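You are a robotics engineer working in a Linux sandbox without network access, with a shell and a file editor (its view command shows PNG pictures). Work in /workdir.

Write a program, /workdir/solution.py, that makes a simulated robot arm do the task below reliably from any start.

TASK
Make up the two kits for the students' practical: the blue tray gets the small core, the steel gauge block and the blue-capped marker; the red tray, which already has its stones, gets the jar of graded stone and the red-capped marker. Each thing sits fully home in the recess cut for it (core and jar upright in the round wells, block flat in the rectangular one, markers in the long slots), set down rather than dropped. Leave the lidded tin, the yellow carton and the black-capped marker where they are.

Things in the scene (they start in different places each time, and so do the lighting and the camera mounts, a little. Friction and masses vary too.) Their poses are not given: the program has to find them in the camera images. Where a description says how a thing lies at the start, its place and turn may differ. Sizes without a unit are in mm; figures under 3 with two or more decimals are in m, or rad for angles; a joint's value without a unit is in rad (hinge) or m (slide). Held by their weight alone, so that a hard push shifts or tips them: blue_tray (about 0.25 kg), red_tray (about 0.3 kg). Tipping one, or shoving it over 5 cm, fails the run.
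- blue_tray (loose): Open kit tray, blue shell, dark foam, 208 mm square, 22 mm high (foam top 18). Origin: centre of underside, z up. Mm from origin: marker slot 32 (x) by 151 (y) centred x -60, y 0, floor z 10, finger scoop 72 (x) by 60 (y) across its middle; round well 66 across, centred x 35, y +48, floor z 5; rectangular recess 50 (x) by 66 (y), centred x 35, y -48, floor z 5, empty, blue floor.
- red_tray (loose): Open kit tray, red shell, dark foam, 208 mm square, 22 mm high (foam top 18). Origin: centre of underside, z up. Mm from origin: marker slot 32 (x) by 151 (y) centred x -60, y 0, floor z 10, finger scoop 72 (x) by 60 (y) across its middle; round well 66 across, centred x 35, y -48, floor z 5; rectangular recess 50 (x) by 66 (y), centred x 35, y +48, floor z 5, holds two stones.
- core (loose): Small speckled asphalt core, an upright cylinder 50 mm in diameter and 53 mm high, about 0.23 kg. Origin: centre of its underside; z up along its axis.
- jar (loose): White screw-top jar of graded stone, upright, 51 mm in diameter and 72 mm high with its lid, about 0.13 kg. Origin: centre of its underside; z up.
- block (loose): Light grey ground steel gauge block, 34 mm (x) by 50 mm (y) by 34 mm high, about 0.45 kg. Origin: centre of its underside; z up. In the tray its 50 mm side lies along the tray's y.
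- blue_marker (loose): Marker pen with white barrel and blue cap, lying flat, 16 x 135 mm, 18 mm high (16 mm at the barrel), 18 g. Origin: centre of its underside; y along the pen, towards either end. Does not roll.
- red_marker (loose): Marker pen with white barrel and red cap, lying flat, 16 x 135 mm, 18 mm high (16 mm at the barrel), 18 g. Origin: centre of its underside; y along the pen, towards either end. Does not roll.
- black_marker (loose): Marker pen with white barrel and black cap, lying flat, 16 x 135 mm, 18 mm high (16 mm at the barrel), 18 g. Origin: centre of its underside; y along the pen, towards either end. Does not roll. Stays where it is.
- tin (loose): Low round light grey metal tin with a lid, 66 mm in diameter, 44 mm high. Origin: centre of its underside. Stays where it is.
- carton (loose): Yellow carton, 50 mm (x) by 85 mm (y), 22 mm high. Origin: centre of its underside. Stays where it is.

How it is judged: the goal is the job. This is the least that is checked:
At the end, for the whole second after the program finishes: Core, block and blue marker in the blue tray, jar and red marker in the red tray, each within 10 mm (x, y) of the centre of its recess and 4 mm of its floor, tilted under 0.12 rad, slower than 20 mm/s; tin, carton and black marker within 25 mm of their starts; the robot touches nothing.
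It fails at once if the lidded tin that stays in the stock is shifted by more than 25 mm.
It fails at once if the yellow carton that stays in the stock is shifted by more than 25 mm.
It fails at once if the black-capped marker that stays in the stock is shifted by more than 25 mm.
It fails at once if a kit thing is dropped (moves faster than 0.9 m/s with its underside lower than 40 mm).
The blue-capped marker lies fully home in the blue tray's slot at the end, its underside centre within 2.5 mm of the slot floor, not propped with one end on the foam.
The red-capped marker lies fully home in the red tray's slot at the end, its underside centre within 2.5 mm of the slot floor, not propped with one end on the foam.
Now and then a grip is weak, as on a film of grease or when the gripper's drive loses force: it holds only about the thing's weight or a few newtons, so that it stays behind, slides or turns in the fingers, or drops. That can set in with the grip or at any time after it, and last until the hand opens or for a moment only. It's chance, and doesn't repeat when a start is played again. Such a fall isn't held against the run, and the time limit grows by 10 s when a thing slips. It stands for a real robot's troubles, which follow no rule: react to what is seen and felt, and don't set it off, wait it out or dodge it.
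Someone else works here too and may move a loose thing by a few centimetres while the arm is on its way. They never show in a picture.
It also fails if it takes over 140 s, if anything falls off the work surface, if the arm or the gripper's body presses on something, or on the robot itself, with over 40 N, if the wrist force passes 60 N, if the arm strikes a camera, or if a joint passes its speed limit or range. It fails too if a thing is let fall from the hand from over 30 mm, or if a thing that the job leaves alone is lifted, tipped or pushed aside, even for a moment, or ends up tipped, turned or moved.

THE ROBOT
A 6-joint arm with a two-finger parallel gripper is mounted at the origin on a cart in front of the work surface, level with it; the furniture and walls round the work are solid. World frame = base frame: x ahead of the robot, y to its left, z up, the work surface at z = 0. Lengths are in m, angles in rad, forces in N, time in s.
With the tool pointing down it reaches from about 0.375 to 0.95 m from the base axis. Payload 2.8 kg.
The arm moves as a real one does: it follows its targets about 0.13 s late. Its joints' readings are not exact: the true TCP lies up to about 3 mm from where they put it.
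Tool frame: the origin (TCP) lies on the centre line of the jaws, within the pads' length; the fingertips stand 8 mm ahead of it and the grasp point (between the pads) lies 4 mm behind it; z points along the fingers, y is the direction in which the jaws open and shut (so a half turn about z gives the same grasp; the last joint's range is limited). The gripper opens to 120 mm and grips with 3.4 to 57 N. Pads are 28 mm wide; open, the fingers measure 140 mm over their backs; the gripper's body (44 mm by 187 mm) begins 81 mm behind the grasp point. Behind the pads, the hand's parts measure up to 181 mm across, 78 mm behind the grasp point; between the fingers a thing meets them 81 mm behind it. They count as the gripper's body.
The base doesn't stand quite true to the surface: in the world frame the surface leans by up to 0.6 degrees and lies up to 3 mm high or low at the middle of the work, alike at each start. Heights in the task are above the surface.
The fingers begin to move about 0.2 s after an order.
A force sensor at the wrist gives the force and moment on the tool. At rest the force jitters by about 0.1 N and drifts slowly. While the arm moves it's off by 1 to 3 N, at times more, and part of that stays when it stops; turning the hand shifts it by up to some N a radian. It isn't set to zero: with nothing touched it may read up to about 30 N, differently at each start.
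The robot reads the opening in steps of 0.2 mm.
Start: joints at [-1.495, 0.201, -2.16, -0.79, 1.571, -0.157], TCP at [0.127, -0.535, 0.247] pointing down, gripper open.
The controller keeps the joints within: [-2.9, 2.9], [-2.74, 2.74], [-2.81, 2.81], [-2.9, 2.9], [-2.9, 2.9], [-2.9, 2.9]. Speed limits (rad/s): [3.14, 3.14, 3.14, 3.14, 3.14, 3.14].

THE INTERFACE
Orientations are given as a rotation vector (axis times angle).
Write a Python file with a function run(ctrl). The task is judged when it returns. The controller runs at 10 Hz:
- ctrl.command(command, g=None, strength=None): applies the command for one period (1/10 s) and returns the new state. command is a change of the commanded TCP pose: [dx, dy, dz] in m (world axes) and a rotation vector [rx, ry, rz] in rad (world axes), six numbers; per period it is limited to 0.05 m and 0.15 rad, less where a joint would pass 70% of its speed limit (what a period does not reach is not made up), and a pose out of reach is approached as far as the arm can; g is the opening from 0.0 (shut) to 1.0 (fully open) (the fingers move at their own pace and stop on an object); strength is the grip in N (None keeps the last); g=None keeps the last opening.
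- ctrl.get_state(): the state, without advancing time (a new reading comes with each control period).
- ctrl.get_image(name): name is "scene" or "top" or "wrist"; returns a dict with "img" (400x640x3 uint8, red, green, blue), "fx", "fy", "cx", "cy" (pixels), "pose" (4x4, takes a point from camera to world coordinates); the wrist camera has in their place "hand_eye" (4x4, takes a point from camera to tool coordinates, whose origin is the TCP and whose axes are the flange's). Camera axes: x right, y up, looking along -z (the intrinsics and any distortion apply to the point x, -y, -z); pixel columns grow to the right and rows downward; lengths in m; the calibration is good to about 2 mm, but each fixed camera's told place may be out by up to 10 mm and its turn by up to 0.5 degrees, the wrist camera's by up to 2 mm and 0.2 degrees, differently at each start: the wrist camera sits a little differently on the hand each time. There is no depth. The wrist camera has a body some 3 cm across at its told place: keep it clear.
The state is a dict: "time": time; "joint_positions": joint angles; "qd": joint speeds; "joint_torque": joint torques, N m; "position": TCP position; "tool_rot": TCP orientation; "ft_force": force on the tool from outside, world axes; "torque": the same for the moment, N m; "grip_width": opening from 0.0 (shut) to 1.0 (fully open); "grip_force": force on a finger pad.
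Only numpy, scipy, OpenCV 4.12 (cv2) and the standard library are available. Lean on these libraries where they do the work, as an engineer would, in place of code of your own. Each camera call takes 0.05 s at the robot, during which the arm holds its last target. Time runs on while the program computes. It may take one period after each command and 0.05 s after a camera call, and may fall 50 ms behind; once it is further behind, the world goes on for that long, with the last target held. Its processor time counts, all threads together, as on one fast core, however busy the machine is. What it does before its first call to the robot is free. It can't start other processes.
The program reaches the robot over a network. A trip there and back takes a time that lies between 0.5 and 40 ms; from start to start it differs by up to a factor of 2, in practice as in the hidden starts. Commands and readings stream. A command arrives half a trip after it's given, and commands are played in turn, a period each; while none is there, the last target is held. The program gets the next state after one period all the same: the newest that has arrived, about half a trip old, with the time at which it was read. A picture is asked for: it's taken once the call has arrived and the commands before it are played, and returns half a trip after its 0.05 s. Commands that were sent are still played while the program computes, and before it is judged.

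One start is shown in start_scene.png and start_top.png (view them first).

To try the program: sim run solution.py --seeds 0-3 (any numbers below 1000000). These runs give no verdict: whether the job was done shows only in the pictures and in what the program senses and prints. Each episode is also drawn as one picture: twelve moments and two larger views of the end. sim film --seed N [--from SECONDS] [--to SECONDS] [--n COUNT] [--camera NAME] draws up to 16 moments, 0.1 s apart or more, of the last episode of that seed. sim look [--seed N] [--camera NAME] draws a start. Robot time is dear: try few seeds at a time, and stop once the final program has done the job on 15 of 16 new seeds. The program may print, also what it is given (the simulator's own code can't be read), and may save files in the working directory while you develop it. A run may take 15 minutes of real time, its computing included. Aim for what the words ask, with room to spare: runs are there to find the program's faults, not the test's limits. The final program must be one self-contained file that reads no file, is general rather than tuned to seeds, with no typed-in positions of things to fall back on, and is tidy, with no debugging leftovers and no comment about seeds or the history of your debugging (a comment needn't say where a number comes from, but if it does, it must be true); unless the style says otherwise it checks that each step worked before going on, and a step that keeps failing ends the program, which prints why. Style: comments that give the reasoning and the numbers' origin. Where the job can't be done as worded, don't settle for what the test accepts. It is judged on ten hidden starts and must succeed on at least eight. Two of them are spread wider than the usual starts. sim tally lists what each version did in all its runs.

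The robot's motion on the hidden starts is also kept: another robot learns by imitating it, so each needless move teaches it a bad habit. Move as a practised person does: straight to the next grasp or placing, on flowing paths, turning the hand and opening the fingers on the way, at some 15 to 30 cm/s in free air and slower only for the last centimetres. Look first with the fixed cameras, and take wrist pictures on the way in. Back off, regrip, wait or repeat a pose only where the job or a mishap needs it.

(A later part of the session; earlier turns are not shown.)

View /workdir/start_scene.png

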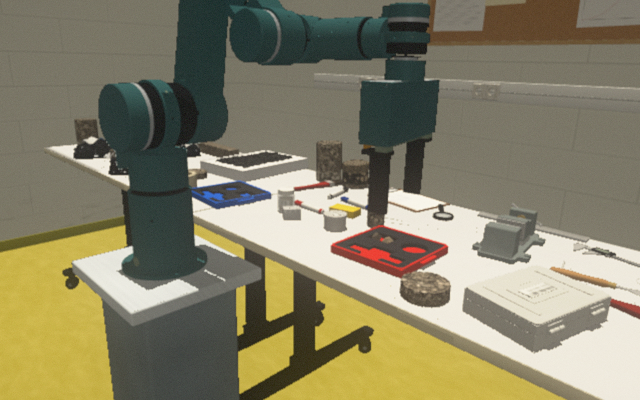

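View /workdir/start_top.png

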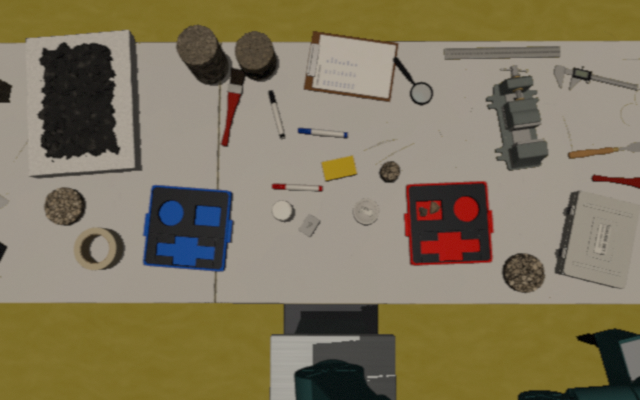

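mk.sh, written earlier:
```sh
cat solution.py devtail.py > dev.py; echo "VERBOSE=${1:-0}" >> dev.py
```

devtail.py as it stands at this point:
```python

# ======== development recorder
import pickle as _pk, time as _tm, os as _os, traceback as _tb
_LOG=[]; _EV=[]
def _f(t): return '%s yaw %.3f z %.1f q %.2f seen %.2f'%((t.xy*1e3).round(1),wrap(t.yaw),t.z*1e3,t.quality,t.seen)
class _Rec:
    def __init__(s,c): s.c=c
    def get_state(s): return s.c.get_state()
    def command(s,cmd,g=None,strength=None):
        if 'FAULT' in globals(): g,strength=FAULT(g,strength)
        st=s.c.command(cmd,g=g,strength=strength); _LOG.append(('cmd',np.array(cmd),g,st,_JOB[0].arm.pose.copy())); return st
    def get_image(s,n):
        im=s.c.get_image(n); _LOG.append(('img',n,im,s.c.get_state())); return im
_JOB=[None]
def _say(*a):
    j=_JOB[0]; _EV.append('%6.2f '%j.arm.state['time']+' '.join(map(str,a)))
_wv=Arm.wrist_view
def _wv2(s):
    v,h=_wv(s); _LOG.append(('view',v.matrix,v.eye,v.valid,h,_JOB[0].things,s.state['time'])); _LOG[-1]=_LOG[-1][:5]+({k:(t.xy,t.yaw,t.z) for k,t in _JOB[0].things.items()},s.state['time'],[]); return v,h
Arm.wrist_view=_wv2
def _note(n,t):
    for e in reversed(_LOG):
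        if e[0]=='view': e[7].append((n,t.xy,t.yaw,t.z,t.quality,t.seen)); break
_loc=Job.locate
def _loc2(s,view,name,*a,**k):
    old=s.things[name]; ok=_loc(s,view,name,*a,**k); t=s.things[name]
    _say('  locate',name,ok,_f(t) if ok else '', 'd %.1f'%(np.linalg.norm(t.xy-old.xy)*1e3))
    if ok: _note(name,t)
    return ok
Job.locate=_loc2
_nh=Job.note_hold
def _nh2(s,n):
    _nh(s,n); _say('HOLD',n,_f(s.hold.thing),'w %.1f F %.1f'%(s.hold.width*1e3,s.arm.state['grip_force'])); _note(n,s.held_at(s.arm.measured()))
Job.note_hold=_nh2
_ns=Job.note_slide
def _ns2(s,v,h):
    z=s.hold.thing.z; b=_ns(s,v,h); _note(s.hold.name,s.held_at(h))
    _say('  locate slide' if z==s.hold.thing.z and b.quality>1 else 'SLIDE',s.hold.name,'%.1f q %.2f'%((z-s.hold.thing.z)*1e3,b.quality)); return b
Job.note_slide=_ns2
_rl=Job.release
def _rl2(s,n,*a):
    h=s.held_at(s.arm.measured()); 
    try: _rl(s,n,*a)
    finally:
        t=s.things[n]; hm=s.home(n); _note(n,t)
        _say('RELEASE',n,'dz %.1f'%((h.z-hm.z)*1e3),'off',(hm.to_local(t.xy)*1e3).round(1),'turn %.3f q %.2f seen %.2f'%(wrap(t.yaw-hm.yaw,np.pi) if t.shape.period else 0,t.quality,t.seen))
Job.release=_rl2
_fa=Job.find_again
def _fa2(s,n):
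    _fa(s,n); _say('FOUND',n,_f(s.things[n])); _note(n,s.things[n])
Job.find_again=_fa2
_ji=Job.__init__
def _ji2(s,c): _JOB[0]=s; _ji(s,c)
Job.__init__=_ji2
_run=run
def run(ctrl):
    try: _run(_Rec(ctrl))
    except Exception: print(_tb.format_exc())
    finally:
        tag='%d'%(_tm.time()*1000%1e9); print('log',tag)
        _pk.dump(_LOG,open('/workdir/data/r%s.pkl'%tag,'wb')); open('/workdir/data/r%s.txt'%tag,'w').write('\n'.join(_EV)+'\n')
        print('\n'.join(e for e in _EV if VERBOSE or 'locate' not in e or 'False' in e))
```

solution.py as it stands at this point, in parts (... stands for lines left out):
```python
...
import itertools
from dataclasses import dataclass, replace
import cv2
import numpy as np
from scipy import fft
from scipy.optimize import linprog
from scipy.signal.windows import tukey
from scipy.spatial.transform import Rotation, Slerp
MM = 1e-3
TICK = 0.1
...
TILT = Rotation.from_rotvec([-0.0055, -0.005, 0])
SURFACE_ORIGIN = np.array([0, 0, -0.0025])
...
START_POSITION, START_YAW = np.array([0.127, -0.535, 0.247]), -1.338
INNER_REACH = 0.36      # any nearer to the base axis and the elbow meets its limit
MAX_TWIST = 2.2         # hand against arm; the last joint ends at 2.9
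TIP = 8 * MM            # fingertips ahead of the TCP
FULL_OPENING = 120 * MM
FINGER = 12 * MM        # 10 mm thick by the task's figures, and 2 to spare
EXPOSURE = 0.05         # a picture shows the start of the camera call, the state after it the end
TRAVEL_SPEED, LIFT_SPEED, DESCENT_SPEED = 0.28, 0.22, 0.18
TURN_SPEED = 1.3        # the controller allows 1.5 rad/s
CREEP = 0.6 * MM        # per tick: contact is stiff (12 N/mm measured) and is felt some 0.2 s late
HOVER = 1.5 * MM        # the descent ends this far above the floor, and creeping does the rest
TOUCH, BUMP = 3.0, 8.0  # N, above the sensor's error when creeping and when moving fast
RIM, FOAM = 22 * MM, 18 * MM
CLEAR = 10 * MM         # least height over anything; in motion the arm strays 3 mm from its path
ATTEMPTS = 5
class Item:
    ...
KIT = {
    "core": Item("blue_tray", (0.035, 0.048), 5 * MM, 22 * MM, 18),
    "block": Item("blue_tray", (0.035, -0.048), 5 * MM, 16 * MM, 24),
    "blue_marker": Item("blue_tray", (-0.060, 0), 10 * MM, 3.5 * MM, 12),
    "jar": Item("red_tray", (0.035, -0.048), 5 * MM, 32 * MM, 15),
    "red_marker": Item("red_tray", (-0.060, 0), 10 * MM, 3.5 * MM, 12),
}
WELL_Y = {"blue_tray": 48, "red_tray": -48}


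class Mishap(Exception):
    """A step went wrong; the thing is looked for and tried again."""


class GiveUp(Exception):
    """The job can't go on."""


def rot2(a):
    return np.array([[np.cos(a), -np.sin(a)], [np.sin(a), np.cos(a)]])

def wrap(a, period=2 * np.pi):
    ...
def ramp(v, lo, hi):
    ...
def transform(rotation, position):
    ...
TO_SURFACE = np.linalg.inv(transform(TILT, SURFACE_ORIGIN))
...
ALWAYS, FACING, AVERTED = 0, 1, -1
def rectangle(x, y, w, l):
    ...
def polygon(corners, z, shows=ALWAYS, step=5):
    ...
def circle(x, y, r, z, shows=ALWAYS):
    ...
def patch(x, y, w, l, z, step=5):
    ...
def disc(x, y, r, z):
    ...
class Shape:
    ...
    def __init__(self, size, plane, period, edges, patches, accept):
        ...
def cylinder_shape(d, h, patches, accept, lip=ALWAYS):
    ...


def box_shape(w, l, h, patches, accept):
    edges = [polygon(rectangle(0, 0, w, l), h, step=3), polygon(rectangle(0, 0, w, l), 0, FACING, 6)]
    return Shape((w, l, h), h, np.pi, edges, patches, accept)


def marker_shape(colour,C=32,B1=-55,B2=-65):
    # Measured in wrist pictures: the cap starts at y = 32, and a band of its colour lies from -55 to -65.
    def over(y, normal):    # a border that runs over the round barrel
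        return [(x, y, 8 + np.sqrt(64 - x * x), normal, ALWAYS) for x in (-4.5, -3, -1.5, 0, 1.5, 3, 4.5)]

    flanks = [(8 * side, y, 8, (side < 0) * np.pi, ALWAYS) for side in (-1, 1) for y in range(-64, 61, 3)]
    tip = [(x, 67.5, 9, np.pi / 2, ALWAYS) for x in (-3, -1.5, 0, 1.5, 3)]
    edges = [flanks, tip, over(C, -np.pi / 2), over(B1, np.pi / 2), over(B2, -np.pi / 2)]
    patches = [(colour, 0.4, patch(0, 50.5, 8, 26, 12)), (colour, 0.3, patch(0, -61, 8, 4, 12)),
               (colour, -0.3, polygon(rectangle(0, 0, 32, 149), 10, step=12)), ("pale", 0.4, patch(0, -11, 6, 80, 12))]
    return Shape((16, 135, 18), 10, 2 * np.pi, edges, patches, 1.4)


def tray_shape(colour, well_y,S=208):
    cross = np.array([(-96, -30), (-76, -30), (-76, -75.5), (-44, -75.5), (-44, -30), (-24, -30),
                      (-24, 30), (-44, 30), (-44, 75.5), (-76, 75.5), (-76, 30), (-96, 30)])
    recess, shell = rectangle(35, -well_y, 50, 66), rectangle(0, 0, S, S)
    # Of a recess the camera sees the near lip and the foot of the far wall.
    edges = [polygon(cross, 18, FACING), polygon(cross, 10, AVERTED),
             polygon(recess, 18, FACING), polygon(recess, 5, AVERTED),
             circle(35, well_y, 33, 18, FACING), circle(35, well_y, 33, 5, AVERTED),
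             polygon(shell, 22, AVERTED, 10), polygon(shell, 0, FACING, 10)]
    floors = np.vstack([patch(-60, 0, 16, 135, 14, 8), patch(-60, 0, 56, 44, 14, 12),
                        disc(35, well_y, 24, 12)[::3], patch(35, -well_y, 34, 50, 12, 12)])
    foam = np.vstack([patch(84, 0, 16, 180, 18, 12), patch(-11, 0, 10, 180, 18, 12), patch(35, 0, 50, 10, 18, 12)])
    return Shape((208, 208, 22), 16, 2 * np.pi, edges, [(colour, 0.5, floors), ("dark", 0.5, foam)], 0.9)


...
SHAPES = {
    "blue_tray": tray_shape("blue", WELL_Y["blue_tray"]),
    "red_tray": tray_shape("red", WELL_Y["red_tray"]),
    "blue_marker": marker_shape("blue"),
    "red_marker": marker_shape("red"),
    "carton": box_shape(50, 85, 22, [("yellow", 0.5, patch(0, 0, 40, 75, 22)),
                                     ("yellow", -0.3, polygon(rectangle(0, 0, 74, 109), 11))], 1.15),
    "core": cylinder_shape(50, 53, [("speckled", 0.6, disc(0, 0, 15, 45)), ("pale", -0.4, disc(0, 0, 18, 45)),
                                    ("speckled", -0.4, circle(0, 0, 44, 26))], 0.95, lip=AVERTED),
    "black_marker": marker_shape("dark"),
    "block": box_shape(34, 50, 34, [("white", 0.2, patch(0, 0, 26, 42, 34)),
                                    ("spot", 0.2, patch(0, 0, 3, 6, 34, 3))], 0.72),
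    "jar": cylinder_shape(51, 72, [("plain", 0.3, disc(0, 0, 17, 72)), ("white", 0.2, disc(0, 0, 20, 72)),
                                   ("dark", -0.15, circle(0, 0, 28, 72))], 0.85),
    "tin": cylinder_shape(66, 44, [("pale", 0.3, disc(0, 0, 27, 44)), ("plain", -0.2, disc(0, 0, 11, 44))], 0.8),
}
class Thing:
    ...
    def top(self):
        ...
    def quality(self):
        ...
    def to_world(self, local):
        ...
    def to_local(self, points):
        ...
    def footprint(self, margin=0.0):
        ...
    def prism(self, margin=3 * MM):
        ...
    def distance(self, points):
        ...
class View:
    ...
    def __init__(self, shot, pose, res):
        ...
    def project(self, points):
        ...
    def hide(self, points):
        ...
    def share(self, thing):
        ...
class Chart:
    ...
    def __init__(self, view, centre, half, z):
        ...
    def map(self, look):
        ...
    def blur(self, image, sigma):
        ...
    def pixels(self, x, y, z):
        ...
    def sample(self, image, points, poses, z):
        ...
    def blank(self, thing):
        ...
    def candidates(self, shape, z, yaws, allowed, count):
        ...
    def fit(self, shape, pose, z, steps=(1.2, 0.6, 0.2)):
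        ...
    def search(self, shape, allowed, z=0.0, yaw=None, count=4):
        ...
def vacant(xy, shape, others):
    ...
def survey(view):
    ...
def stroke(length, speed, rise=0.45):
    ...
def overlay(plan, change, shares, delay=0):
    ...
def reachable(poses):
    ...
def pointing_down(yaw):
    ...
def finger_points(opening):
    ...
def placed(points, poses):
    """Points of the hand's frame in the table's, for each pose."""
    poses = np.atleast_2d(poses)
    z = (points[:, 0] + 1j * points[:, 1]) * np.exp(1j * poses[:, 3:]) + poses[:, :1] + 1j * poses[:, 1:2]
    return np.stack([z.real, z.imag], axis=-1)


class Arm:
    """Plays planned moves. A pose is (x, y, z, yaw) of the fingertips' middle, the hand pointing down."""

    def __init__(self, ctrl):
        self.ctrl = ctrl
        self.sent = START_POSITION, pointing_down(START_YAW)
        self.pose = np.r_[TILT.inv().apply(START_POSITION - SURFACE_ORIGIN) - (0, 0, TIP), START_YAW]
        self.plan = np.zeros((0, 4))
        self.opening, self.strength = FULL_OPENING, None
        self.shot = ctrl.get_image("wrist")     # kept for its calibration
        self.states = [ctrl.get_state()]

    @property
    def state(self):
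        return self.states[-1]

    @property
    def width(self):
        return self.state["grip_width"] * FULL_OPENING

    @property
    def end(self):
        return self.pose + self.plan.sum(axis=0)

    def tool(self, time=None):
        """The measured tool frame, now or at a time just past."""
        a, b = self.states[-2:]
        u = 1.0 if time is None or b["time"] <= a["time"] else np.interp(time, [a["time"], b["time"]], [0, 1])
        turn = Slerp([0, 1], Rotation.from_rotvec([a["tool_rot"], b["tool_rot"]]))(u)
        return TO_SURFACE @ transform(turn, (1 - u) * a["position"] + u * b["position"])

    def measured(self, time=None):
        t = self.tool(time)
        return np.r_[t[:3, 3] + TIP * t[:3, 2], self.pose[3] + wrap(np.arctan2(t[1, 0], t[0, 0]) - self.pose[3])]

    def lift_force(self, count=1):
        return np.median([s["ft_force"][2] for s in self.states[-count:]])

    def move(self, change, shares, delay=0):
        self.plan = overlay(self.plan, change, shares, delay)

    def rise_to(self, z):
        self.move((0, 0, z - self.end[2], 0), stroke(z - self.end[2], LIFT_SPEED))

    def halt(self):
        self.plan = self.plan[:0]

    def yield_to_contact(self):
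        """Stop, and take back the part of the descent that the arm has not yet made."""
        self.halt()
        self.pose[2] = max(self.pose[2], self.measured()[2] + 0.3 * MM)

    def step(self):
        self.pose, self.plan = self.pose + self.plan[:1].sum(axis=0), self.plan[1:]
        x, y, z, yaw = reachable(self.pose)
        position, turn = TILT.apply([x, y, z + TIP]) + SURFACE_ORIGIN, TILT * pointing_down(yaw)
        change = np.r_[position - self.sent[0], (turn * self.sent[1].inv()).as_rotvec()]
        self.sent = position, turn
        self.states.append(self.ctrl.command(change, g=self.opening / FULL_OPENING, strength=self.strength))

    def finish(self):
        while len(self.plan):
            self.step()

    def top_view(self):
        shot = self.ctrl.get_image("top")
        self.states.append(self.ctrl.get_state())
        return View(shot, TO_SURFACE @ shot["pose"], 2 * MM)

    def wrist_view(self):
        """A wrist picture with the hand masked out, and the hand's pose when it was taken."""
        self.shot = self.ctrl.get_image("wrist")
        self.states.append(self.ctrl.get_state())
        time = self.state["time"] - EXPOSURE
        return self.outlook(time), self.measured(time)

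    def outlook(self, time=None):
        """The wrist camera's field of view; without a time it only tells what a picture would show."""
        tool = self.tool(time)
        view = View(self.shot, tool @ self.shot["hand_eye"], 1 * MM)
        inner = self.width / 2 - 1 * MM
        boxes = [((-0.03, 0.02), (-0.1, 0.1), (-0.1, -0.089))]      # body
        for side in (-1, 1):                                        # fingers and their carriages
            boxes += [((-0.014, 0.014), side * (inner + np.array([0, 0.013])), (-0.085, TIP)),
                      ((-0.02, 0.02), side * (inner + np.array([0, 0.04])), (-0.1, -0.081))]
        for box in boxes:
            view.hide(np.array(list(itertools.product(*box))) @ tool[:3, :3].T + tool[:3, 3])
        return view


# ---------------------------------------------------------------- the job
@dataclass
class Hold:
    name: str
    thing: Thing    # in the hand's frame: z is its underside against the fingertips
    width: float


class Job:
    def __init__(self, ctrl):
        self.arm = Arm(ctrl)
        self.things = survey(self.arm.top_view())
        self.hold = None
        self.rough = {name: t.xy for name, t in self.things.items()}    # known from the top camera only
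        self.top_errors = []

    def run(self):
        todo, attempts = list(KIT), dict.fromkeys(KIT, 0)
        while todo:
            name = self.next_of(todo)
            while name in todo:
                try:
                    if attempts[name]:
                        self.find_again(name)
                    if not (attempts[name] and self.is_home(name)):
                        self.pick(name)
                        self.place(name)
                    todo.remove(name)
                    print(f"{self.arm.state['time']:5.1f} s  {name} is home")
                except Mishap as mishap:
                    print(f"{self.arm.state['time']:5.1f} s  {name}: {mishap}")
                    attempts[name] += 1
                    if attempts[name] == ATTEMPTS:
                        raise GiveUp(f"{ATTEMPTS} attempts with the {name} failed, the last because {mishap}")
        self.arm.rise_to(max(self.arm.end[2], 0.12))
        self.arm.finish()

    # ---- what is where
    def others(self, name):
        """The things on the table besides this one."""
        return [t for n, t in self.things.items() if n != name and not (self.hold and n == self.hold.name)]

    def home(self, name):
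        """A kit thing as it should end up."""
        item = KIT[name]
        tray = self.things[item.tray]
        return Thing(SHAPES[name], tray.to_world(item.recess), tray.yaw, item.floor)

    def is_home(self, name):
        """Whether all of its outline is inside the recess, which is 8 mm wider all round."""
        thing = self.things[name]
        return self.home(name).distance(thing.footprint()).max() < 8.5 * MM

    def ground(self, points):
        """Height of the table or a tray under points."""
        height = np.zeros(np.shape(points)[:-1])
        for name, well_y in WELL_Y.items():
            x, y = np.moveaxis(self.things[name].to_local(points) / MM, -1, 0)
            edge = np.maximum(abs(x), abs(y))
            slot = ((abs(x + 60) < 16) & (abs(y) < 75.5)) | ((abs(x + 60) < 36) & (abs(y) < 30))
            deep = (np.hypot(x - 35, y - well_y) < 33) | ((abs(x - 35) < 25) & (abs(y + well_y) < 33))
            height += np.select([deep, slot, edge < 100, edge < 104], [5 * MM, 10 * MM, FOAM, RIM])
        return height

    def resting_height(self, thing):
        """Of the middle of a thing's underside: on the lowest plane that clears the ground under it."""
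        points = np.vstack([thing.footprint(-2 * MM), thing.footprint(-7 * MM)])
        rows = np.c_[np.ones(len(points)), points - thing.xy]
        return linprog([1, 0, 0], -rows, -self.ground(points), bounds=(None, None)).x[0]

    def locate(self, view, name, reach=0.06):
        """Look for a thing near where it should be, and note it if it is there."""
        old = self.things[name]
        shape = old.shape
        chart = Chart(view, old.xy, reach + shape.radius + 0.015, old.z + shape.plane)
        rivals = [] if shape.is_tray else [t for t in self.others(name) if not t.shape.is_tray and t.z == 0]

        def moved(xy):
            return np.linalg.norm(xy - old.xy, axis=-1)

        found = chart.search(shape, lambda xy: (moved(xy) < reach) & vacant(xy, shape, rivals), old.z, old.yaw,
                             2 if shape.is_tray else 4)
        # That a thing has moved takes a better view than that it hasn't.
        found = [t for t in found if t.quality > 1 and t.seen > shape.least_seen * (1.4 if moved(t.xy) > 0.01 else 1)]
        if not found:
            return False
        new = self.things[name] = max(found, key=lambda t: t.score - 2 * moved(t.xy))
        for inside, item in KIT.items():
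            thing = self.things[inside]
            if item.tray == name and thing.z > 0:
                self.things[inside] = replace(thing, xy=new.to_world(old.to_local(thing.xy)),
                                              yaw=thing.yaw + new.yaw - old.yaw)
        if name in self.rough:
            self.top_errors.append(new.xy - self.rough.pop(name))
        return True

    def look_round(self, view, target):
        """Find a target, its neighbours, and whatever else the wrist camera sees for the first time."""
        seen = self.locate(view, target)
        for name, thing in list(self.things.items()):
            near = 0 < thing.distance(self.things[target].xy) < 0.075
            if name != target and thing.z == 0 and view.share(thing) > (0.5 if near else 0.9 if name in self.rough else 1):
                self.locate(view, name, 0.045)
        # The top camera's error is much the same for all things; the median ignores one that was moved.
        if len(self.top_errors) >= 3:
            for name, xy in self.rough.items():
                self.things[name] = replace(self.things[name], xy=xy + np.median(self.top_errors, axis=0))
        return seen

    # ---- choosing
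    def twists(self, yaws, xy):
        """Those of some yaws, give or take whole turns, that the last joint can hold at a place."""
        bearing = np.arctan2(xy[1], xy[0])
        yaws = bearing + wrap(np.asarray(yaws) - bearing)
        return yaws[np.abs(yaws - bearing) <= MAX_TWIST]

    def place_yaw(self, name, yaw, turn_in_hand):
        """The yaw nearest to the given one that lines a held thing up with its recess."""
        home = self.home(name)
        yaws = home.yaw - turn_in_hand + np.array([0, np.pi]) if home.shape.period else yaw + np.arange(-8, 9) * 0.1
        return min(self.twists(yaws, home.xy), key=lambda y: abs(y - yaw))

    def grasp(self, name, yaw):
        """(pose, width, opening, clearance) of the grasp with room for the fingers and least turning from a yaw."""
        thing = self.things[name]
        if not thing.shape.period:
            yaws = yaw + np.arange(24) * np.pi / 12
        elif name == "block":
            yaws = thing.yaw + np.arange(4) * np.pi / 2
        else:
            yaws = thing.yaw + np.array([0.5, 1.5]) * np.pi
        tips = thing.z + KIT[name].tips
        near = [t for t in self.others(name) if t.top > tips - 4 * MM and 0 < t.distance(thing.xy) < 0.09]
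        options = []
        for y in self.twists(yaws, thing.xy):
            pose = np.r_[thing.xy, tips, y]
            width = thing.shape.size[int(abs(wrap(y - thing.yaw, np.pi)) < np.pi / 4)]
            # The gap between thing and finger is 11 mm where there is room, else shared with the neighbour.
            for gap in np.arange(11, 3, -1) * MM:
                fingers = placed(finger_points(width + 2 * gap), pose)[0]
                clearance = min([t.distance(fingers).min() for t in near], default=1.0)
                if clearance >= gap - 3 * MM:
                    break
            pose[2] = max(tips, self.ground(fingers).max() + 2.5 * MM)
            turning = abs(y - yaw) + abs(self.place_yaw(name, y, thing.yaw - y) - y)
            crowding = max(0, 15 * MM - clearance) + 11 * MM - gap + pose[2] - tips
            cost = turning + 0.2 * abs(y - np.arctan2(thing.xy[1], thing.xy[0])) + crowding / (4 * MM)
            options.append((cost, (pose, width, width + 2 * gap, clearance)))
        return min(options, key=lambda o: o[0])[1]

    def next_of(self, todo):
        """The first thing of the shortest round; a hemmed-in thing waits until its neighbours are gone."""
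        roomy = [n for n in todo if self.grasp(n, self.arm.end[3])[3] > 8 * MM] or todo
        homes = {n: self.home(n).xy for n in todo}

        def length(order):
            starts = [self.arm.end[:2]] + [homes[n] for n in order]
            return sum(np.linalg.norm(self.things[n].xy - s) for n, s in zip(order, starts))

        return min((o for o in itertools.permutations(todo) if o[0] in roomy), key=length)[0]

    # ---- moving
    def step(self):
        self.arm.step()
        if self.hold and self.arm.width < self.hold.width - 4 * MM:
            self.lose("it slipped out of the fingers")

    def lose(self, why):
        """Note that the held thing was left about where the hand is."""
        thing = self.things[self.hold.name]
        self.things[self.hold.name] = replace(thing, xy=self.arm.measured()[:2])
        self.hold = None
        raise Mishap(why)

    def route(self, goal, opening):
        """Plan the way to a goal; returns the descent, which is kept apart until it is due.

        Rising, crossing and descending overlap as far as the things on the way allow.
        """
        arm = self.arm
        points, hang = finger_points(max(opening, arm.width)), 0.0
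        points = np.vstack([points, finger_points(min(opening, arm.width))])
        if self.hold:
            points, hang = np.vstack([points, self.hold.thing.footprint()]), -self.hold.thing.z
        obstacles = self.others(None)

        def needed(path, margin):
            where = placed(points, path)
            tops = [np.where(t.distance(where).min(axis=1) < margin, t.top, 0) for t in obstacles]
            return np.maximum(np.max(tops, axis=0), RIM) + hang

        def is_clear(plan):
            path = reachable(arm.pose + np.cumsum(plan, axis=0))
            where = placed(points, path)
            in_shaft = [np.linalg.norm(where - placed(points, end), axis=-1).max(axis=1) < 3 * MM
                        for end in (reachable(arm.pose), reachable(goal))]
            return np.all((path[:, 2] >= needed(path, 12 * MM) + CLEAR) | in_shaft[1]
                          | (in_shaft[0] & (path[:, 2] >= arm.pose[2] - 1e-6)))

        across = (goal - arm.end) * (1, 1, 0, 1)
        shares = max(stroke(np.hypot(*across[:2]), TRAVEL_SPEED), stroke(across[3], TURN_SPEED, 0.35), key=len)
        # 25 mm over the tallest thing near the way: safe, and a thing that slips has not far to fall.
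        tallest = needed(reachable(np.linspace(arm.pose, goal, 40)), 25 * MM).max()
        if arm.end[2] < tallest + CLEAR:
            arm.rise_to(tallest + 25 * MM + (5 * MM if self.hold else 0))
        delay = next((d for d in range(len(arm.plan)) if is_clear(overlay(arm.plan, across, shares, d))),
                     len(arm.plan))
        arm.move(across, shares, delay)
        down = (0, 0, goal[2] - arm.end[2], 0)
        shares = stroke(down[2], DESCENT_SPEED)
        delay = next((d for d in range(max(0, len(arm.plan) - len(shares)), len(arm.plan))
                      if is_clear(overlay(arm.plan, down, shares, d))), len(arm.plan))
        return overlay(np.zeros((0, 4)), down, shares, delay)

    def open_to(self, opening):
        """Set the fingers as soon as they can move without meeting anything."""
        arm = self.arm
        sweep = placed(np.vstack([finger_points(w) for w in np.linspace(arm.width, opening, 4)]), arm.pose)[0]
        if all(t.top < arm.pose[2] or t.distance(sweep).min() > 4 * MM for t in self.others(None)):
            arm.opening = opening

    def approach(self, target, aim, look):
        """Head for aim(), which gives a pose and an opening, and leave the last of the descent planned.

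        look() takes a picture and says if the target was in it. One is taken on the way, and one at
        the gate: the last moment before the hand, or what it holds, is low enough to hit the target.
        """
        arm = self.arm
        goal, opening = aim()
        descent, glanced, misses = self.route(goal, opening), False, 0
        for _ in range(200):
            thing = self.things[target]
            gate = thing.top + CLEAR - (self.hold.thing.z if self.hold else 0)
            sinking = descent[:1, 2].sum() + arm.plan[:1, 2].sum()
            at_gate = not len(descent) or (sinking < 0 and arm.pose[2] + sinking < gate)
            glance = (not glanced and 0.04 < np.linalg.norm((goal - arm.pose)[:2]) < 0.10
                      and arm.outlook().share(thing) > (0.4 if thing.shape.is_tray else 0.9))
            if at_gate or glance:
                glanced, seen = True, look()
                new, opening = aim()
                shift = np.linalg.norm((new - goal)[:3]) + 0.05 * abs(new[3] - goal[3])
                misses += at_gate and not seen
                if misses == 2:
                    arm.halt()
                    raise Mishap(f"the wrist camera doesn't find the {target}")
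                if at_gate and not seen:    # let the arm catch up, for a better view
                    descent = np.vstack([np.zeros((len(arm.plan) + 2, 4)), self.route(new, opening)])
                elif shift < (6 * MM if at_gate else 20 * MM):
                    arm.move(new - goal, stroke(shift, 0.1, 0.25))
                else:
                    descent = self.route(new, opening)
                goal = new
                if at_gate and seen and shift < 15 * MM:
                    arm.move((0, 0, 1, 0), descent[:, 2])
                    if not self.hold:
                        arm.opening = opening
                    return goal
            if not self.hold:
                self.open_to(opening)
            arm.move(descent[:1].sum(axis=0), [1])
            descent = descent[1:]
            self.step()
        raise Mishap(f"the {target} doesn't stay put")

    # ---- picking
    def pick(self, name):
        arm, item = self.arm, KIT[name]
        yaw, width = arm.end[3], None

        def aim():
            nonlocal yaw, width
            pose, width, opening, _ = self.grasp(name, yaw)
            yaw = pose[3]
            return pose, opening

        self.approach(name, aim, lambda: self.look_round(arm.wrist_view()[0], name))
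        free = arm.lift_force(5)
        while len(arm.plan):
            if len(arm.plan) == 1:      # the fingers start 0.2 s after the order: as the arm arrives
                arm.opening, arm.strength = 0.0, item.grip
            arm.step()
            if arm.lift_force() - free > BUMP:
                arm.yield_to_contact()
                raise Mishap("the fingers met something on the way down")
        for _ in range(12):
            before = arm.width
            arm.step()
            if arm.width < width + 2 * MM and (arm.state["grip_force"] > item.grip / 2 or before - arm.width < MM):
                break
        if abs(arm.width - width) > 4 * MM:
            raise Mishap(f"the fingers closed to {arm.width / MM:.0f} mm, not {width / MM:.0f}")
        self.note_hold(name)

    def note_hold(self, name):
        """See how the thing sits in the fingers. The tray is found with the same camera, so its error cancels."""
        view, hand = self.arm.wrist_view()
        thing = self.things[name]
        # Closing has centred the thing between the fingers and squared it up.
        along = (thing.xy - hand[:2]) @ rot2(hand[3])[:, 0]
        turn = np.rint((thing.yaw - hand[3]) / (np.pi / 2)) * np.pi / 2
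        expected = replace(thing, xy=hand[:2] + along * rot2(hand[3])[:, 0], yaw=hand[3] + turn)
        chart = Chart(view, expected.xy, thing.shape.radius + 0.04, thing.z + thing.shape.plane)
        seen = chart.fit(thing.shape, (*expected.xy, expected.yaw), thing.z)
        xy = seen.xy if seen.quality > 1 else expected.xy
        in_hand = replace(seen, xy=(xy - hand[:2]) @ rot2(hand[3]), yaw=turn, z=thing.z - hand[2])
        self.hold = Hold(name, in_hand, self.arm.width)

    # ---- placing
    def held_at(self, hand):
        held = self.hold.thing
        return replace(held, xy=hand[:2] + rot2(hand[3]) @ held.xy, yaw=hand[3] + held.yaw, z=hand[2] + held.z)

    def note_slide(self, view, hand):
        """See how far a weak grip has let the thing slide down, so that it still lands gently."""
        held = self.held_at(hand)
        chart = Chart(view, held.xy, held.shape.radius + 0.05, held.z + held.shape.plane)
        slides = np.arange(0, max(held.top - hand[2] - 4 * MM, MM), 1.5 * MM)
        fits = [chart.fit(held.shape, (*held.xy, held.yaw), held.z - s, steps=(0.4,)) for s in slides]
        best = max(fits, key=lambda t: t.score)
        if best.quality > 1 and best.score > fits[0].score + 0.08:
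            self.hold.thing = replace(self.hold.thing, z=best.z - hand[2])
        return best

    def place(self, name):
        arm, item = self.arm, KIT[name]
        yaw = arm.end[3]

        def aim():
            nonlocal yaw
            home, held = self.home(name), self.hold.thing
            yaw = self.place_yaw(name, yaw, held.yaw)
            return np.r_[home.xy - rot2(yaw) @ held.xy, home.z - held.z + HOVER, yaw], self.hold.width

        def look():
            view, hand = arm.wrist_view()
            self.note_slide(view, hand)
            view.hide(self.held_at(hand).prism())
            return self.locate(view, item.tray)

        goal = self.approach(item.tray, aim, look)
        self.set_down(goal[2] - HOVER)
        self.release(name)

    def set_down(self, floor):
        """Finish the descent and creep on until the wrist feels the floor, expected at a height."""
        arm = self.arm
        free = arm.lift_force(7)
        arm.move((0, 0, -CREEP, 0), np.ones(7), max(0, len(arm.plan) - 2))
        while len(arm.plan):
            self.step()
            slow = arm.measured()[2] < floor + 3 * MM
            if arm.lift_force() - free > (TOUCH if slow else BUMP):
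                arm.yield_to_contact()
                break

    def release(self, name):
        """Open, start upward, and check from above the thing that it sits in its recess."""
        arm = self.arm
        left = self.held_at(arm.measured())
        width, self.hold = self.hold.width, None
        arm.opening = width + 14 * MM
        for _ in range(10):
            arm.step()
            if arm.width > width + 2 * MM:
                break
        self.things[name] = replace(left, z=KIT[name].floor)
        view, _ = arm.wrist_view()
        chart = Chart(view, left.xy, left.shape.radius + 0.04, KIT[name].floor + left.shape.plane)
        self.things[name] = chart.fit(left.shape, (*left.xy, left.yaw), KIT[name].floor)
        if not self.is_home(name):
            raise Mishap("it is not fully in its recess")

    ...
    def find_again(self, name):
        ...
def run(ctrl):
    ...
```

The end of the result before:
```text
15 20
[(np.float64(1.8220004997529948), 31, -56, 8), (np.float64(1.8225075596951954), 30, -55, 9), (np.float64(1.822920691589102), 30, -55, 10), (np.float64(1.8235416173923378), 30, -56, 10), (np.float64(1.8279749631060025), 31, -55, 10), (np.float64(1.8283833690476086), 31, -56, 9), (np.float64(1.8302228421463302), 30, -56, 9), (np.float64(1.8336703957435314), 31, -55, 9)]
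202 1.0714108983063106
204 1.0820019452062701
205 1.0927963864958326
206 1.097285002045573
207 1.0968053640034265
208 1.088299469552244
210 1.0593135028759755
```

```bash
cd /workdir; python3 - <<'E'
s=open('solution.py').read()
def rep(a,b):
    global s
    assert a in s,a
    s=s.replace(a,b)
def between(a,b,new):
    global s
    i=s.index(a); j=s.index(b,i); s=s[:i]+new+s[j:]
rep("colour,C=32,B1=-55,B2=-65","colour"); rep("over(C, -np.pi / 2), over(B1, np.pi / 2), over(B2, -np.pi / 2)","over(31, -np.pi / 2), over(-55.5, np.pi / 2), over(-64.5, -np.pi / 2)")
rep("starts at y = 32, and a band of its colour lies from -55 to -65","starts at y = 31, and a band of its colour lies from -55.5 to -64.5")
rep("patch(0, 50.5, 8, 26, 12)","patch(0, 48, 8, 26, 15)"); rep("patch(0, -61, 8, 4, 12)","patch(0, -60, 8, 4, 15)"); rep("patch(0, -11, 6, 80, 12)","patch(0, -12, 6, 78, 15)")
rep("well_y,S=208","well_y"); rep("rectangle(0, 0, S, S)","rectangle(0, 0, 207, 207)")
rep('''        found = chart.search(shape, lambda xy: (moved(xy) < reach) & vacant(xy, shape, rivals), old.z, old.yaw,
                             2 if shape.is_tray else 4)
''','''        if shape.is_tray:
            for thing in self.others(name):
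                if thing.z > 0:
                    chart.blank(thing)
        found = chart.search(shape, lambda xy: (moved(xy) < reach) & vacant(xy, shape, rivals), old.z, old.yaw,
                             1 if shape.is_tray else 3)
        found.append(chart.fit(shape, (*old.xy, old.yaw), old.z))
''')
rep("def route(self, goal, opening):","def route(self, goal, opening, gate):")
between("        delay = next((d for d in range(max(0, len(arm.plan) - len(shares))","        return overlay(np.zeros",'''        # The hand is to be over the goal by the time it sinks through the gate.
        above = np.sum(arm.end[2] + down[2] * np.cumsum(shares) >= gate)
        delay = next((d for d in range(max(0, len(arm.plan) - above), len(arm.plan))
                      if is_clear(overlay(arm.plan, down, shares, d))), len(arm.plan))
''')
rep('''        descent, glanced, misses = self.route(goal, opening), False, 0
''','''
        def gate():
            return self.things[target].top + CLEAR - (self.hold.thing.z if self.hold else 0)

        # Each picture makes the arm falter, so a tray whose place is well known gets only the one at the gate.
        glanced = self.hold and target not in self.rough
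        descent, misses = self.route(goal, opening, gate()), 0
''')
rep("            gate = thing.top + CLEAR - (self.hold.thing.z if self.hold else 0)\n","")
rep("sinking < gate)","sinking < gate())"); rep("self.route(new, opening)","self.route(new, opening, gate())")
rep("    width: float\n","    width: float\n    sag: float = 0.0    # how much lower than it was it seemed to be when gripped\n    slid: float = 0.0\n")
between("    def note_slide","    def place(self",'''    def sag(self, view, hand):
        """How far below its noted height the held thing appears; None if it can't be made out."""
        held = self.held_at(hand)
        chart = Chart(view, held.xy, held.shape.radius + 0.05, held.z + held.shape.plane)
        drops = np.arange(-3 * MM, held.top - hand[2] - 4 * MM, 1.5 * MM)
        best = max((chart.fit(held.shape, (*held.xy, held.yaw), held.z - d, steps=(0.4,)) for d in drops),
                   key=lambda t: t.score)
        return held.z - best.z if best.quality > 1 else None

    def note_slide(self, view, hand):
        """See how far a weak grip has let the thing slide down, so that it still lands gently."""
        sag = self.sag(view, hand)
        if sag is not None and sag - self.hold.sag > 2 * MM:
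            self.hold.slid += sag - self.hold.sag
            self.hold.thing.z -= sag - self.hold.sag

''')
rep("        self.hold = Hold(name, in_hand, self.arm.width)\n","        self.hold = Hold(name, in_hand, self.arm.width)\n        self.hold.sag = self.sag(view, hand) or 0.0\n")
rep("        arm.move((0, 0, -CREEP, 0), np.ones(7), max(0, len(arm.plan) - 2))","""        # A weak grip gives way unfelt, so the creep ends 2 mm past where the floor must have been met.
        arm.move((0, 0, -CREEP, 0), np.ones(int((HOVER + min(self.hold.slid, 4 * MM) + 2 * MM) / CREEP) + 1),
                 max(0, len(arm.plan) - 2))""")
between("    def step(self):\n        self.arm.step()","    def route(",'''    def step(self):
        """One tick, with an eye on the grip."""
        arm, hold = self.arm, self.hold
        arm.step()
        if not hold:
            return
        source = self.things[hold.name]
        if arm.width < hold.width - 4 * MM:
            self.things[hold.name], self.hold = replace(source, xy=arm.measured()[:2]), None
            raise Mishap("it slipped out of the fingers")
        if arm.state["grip_force"] < KIT[hold.name].grip / 2 and self.just_lifted():
            self.regrip()

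    def just_lifted(self):
        hand, source = self.held_at(self.arm.pose), self.things[self.hold.name]
        return np.linalg.norm(hand.xy - source.xy) < 5 * MM and np.any(self.arm.plan[:, 2] > 0)

    def regrip(self):
        """The grip is weak before the journey has begun: put the thing back rather than lose it on the way."""
        arm, hold = self.arm, self.hold
        arm.halt()
        back = self.things[hold.name].z - hold.thing.z - arm.pose[2]
        arm.move((0, 0, back, 0), stroke(back, 0.1, 0.2))
        arm.finish()
        self.let_go()
        raise WeakGrip("the grip was weak")

    def let_go(self):
        arm, width = self.arm, self.hold.width
        self.hold, arm.opening = None, width + 14 * MM
        for _ in range(10):
            arm.step()
            if arm.width > width + 2 * MM:
                break

''')
between("        width, self.hold = self.hold.width, None","        self.things[name] = replace(left","        self.let_go()\n")
rep("        self.things[name] = replace(left, z=KIT[name].floor)\n","")
rep("class GiveUp(",'''class WeakGrip(Mishap):
    """The thing is back where it was, between the open fingers."""


class GiveUp(''')
between("    def run(self):","    # ---- what is where",'''    def run(self):
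        todo = list(KIT)
        while todo:
            name = self.next_of(todo)
            self.move_home(name)
            todo.remove(name)
            print(f"{self.arm.state['time']:5.1f} s  {name} is home")
        self.arm.rise_to(0.11)
        self.arm.finish()

    def move_home(self, name):
        mishap = None
        for _ in range(ATTEMPTS):
            try:
                if not isinstance(mishap, WeakGrip):
                    if mishap:
                        self.find_again(name)
                        if self.is_home(name):
                            return
                    width = self.reach_for(name)
                self.grip(name, width)
                return self.place(name)
            except Mishap as trouble:
                mishap = trouble
                print(f"{self.arm.state['time']:5.1f} s  {name}: {mishap}")
        raise GiveUp(f"{ATTEMPTS} attempts with the {name} failed, the last because {mishap}")

''')
rep("    def pick(self, name):\n","    def reach_for(self, name):\n        \"\"\"Bring the fingers round a thing; returns its width between them.\"\"\"\n")
rep('''        for _ in range(12):
            before''','''        return width

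    def grip(self, name, width):
        arm, item = self.arm, KIT[name]
        arm.opening, arm.strength = 0.0, item.grip
        for tick in range(12):
            before''')
rep("or before - arm.width < MM):","or tick > 2 and before - arm.width < MM):")
rep('''        if abs(arm.width - width) > 4 * MM:''','''        if abs(arm.width - width) > 4 * MM:''')
rep('''            if arm.width < width + 2 * MM and (arm.state["grip_force"] > item.grip / 2 or tick > 2 and before - arm.width < MM):''','''            stopped = tick > 2 and before - arm.width < 0.5 * MM
            if stopped or (abs(arm.width - width) < 2 * MM and arm.state["grip_force"] > item.grip / 2):''')
open('solution.py','w').write(s)
s=open('devtail.py').read()
i=s.index("_ns=Job.note_slide"); j=s.index("_rl=Job.release")
s=s[:i]+'''_ns=Job.note_slide
def _ns2(s,v,h):
    z=s.hold.thing.z; _ns(s,v,h); _note(s.hold.name,s.held_at(h))
    if z!=s.hold.thing.z or s.arm.state['grip_force']<8: _say('SLIDE',s.hold.name,'%.1f grip %.1f'%((z-s.hold.thing.z)*1e3,s.arm.state['grip_force']))
Job.note_slide=_ns2
'''+s[j:]
s=s.replace("'w %.1f F %.1f'%(s.hold.width*1e3,s.arm.state['grip_force'])","'w %.1f F %.1f sag %.1f'%(s.hold.width*1e3,s.arm.state['grip_force'],s.hold.sag*1e3)")
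s=s.replace("if VERBOSE or 'locate' not in e or 'False' in e","if VERBOSE or ('locate' not in e and 'HOLD' not in e) or 'False' in e or ('locate' in e and float(e.split()[-1])>6)")
open('devtail.py','w').write(s)
E
sh mk.sh 0; sim run dev.py --seeds 3-6
```

```text
seed 3: ran (53.16 s, 0.89 s of it while the program computed)
  peaks (forces smoothed over 0.04 s; joint_speed as a share of its limit): {'wrist_N': 8.01, 'joint_speed': 0.37}; upsets: ['core was moved 25 mm at 2.4 s']
  printed:
      8.3 s  block is home
     13.9 s  core is home
     20.6 s  red_marker is home
     45.0 s  jar is home
     50.9 s  blue_marker is home
    log 219194316
      3.07   locate block True [424.6  91.2] yaw 1.578 z 0.0 q 1.69 seen 1.00 d 9.8
      3.07   locate carton True [427.  -16.1] yaw 0.994 z 0.0 q 1.45 seen 1.00 d 10.2
      3.07   locate jar True [503.4 125.1] yaw 0.000 z 0.0 q 1.58 seen 1.00 d 7.8
      8.29 RELEASE block dz 0.1 off [ 0.8 -0.6] turn -0.000 q 1.23 seen 0.97
      9.88   locate core True [ 489.3 -122.8] yaw 0.000 z 0.0 q 1.78 seen 0.98 d 23.4
     13.91 RELEASE core dz 0.1 off [2.3 1.2] turn 0.000 q 1.74 seen 0.92
     18.35 SLIDE red_marker 4.5 grip 12.0
     20.63 RELEASE red_marker dz -3.9 off [1.1 0.9] turn 0.001 q 1.18 seen 0.95
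     22.12   locate jar True [490.2  69.9] yaw 0.000 z 0.0 q 1.00 seen 1.00 d 55.4
     22.12   locate blue_marker True [571.4  69.3] yaw -0.858 z 0.0 q 1.57 seen 0.72 d 6.4
     22.80   locate jar True [502.4 127.1] yaw 0.000 z 0.0 q 1.55 seen 1.00 d 58.5
     23.58   locate jar True [475.8  78.7] yaw 0.000 z 0.0 q 1.14 seen 0.84 d 55.2
     24.27   locate jar True [502.8 126.9] yaw 0.000 z 0.0 q 1.38 seen 1.00 d 55.2
     24.95   locate jar True [479.2  76.5] yaw 0.000 z 0.0 q 1.02 seen 1.00 d 55.7
     25.64   locate jar True [502.4 127.1] yaw 0.000 z 0.0 q 1.40 seen 1.00 d 55.7
     26.32   locate jar True [476.4  78.1] yaw 0.000 z 0.0 q 1.11 seen 0.88 d 55.5
     27.01   locate jar True [502.6 126.5] yaw 0.000 z 0.0 q 1.38 seen 1.00 d 55.0
     27.69   locate jar True [475.2  79.1] yaw 0.000 z 0.0 q 1.16 seen 0.82 d 54.7
     28.38   locate jar True [502.8 127.1] yaw 0.000 z 0.0 q 1.37 seen 1.00 d 55.4
     29.06   locate jar True [479.4  76.5] yaw 0.000 z 0.0 q 1.01 seen 1.00 d 55.7
     29.74   locate jar True [502.6 126.9] yaw 0.000 z 0.0 q 1.40 seen 1.00 d 55.5
     30.43   locate jar True [478.2  77.5] yaw 0.000 z 0.0 q 1.02 seen 0.99 d 55.1
     31.11   locate jar True [502.6 126.9] yaw 0.000 z 0.0 q 1.39 seen 1.00 d 55.1
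     31.80   locate jar True [479.   76.9] yaw 0.000 z 0.0 q 1.02 seen 1.00 d 55.3
     32.48   locate jar True [502.8 126.9] yaw 0.000 z 0.0 q 1.39 seen 1.00 d 55.4
     33.17   locate jar True [478.2  77.5] yaw 0.000 z 0.0 q 1.01 seen 0.99 d 55.2
     33.85   locate jar True [502.6 126.9] yaw 0.000 z 0.0 q 1.39 seen 1.00 d 55.1
     34.53   locate jar True [476.8  77.9] yaw 0.000 z 0.0 q 1.08 seen 0.91 d 55.4
     35.22   locate jar True [502.8 126.5] yaw 0.000 z 0.0 q 1.39 seen 1.00 d 55.1
     35.90   locate jar True [478.2  77.1] yaw 0.000 z 0.0 q 1.01 seen 1.00 d 55.2
     36.58   locate jar True [502.8 126.7] yaw 0.000 z 0.0 q 1.39 seen 1.00 d 55.4
     37.27   locate jar True [479.2  76.3] yaw 0.000 z 0.0 q 1.01 seen 1.00 d 55.7
     37.96   locate jar True [502.6 126.9] yaw 0.000 z 0.0 q 1.40 seen 1.00 d 55.7
     38.64   locate jar True [479.2  76.5] yaw 0.000 z 0.0 q 1.02 seen 1.00 d 55.6
     39.33   locate jar True [502.6 126.9] yaw 0.000 z 0.0 q 1.39 seen 1.00 d 55.6
     40.01   locate jar True [479.   76.1] yaw 0.000 z 0.0 q 1.01 seen 1.00 d 56.0
     40.79   locate jar True [502.6 126.7] yaw 0.000 z 0.0 q 1.43 seen 1.00 d 55.8
     44.98 RELEASE jar dz -0.0 off [1.4 0.2] turn 0.000 q 1.08 seen 0.87
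     50.92 RELEASE blue_marker dz 0.1 off [ 0.8 -0.4] turn 0.003 q 0.86 seen 0.92
seed 4: ran (32.95 s, 0.82 s of it while the program computed)
  peaks (forces smoothed over 0.04 s; joint_speed as a share of its limit): {'wrist_N': 10.66, 'joint_speed': 0.62}
  printed:
      7.8 s  block is home
     14.6 s  red_marker is home
     20.0 s  jar is home
     25.4 s  core is home
     30.7 s  blue_marker is home
    log 219167620
      3.47   locate block True [ 636.2 -141.7] yaw 1.591 z 0.0 q 1.11 seen 0.91 d 12.2
      6.03   locate blue_tray True [ 405.8 -204.5] yaw -0.064 z 0.0 q 1.56 seen 0.32 d 11.3
      7.80 RELEASE block dz 0.1 off [ 1.1 -1.6] turn 0.001 q 1.31 seen 0.92
      9.88   locate red_marker True [686.4 -18.7] yaw 0.113 z 0.0 q 1.53 seen 0.90 d 12.4
      9.88   locate blue_marker True [568.1  -3.3] yaw 1.893 z 0.0 q 1.48 seen 1.00 d 10.2
     14.60 RELEASE red_marker dz 0.1 off [1.4 1.5] turn 0.003 q 1.23 seen 0.94
     16.48   locate black_marker True [722.4 193. ] yaw -1.494 z 0.0 q 1.61 seen 1.00 d 6.1
     19.98 RELEASE jar dz 0.1 off [0.1 1.1] turn 0.000 q 1.18 seen 0.85
     25.41 RELEASE core dz 0.1 off [0.4 0.2] turn 0.000 q 1.80 seen 0.92
     30.73 RELEASE blue_marker dz 0.0 off [ 0.9 -0.3] turn 0.005 q 1.34 seen 0.95
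seed 5: ran (34.49 s, 0.81 s of it while the program computed)
  peaks (forces smoothed over 0.04 s; joint_speed as a share of its limit): {'wrist_N': 14.91, 'joint_speed': 0.34}
  printed:
      7.6 s  block is home
     14.5 s  red_marker is home
     20.1 s  jar is home
     25.9 s  core is home
     32.2 s  blue_marker is home
    log 219168477
      2.99   locate block True [504.9   3.7] yaw 2.438 z 0.0 q 1.26 seen 1.00 d 6.3
      7.58 RELEASE block dz 0.2 off [0.9 1.6] turn 0.001 q 1.27 seen 0.89
     12.57   locate red_tray True [472.9 391.8] yaw -0.234 z 0.0 q 2.07 seen 0.61 d 8.6
     14.46 RELEASE red_marker dz -1.0 off [0.1 1.7] turn 0.001 q 1.18 seen 0.92
     16.25   locate carton True [303.7 127.1] yaw 1.908 z 0.0 q 1.43 seen 1.00 d 6.8
     20.15 RELEASE jar dz 0.0 off [1.  3.5] turn 0.000 q 1.00 seen 0.86
     21.83   locate black_marker True [615.5  86.8] yaw -1.876 z 0.0 q 1.57 seen 0.69 d 8.2
     25.93 RELEASE core dz 0.1 off [ 0.1 -4.3] turn 0.000 q 1.84 seen 0.88
     32.25 RELEASE blue_marker dz 0.1 off [ 1.3 -0.8] turn -0.002 q 1.37 seen 0.95
seed 6: ran (35.55 s, 0.89 s of it while the program computed)
  peaks (forces smoothed over 0.04 s; joint_speed as a share of its limit): {'wrist_N': 8.85, 'joint_speed': 0.51}
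  printed:
      8.4 s  core is home
     15.4 s  blue_marker is home
     21.1 s  block is home
     27.3 s  red_marker is home
     33.4 s  jar is home
    log 219168182
      3.30   locate core True [501.3 -83.7] yaw 0.000 z 0.0 q 1.92 seen 1.00 d 6.2
      3.30   locate carton True [451.    5.5] yaw 1.473 z 0.0 q 1.46 seen 0.87 d 6.1
      8.36 RELEASE core dz 0.0 off [4.  0.7] turn 0.000 q 1.75 seen 0.93
     15.43 RELEASE blue_marker dz 0.1 off [ 1.3 -0. ] turn 0.005 q 1.20 seen 0.91
     17.23   locate tin True [460.6 160.5] yaw 0.000 z 0.0 q 1.24 seen 1.00 d 7.1
     21.11 RELEASE block dz 0.0 off [1.  0.2] turn 0.000 q 1.53 seen 0.90
     27.28 RELEASE red_marker dz 0.1 off [ 0.2 -1.7] turn 0.004 q 1.36 seen 0.95
     33.41 RELEASE jar dz 0.0 off [ 1.5 -1.1] turn 0.000 q 1.23 seen 0.88
seed 3 drawn, picture: /workdir/pics/film_11_3.png
seed 4 drawn, picture: /workdir/pics/film_11_4.png
seed 5 drawn, picture: /workdir/pics/film_11_5.png
seed 6 drawn, picture: /workdir/pics/film_11_6.png
4 run
```

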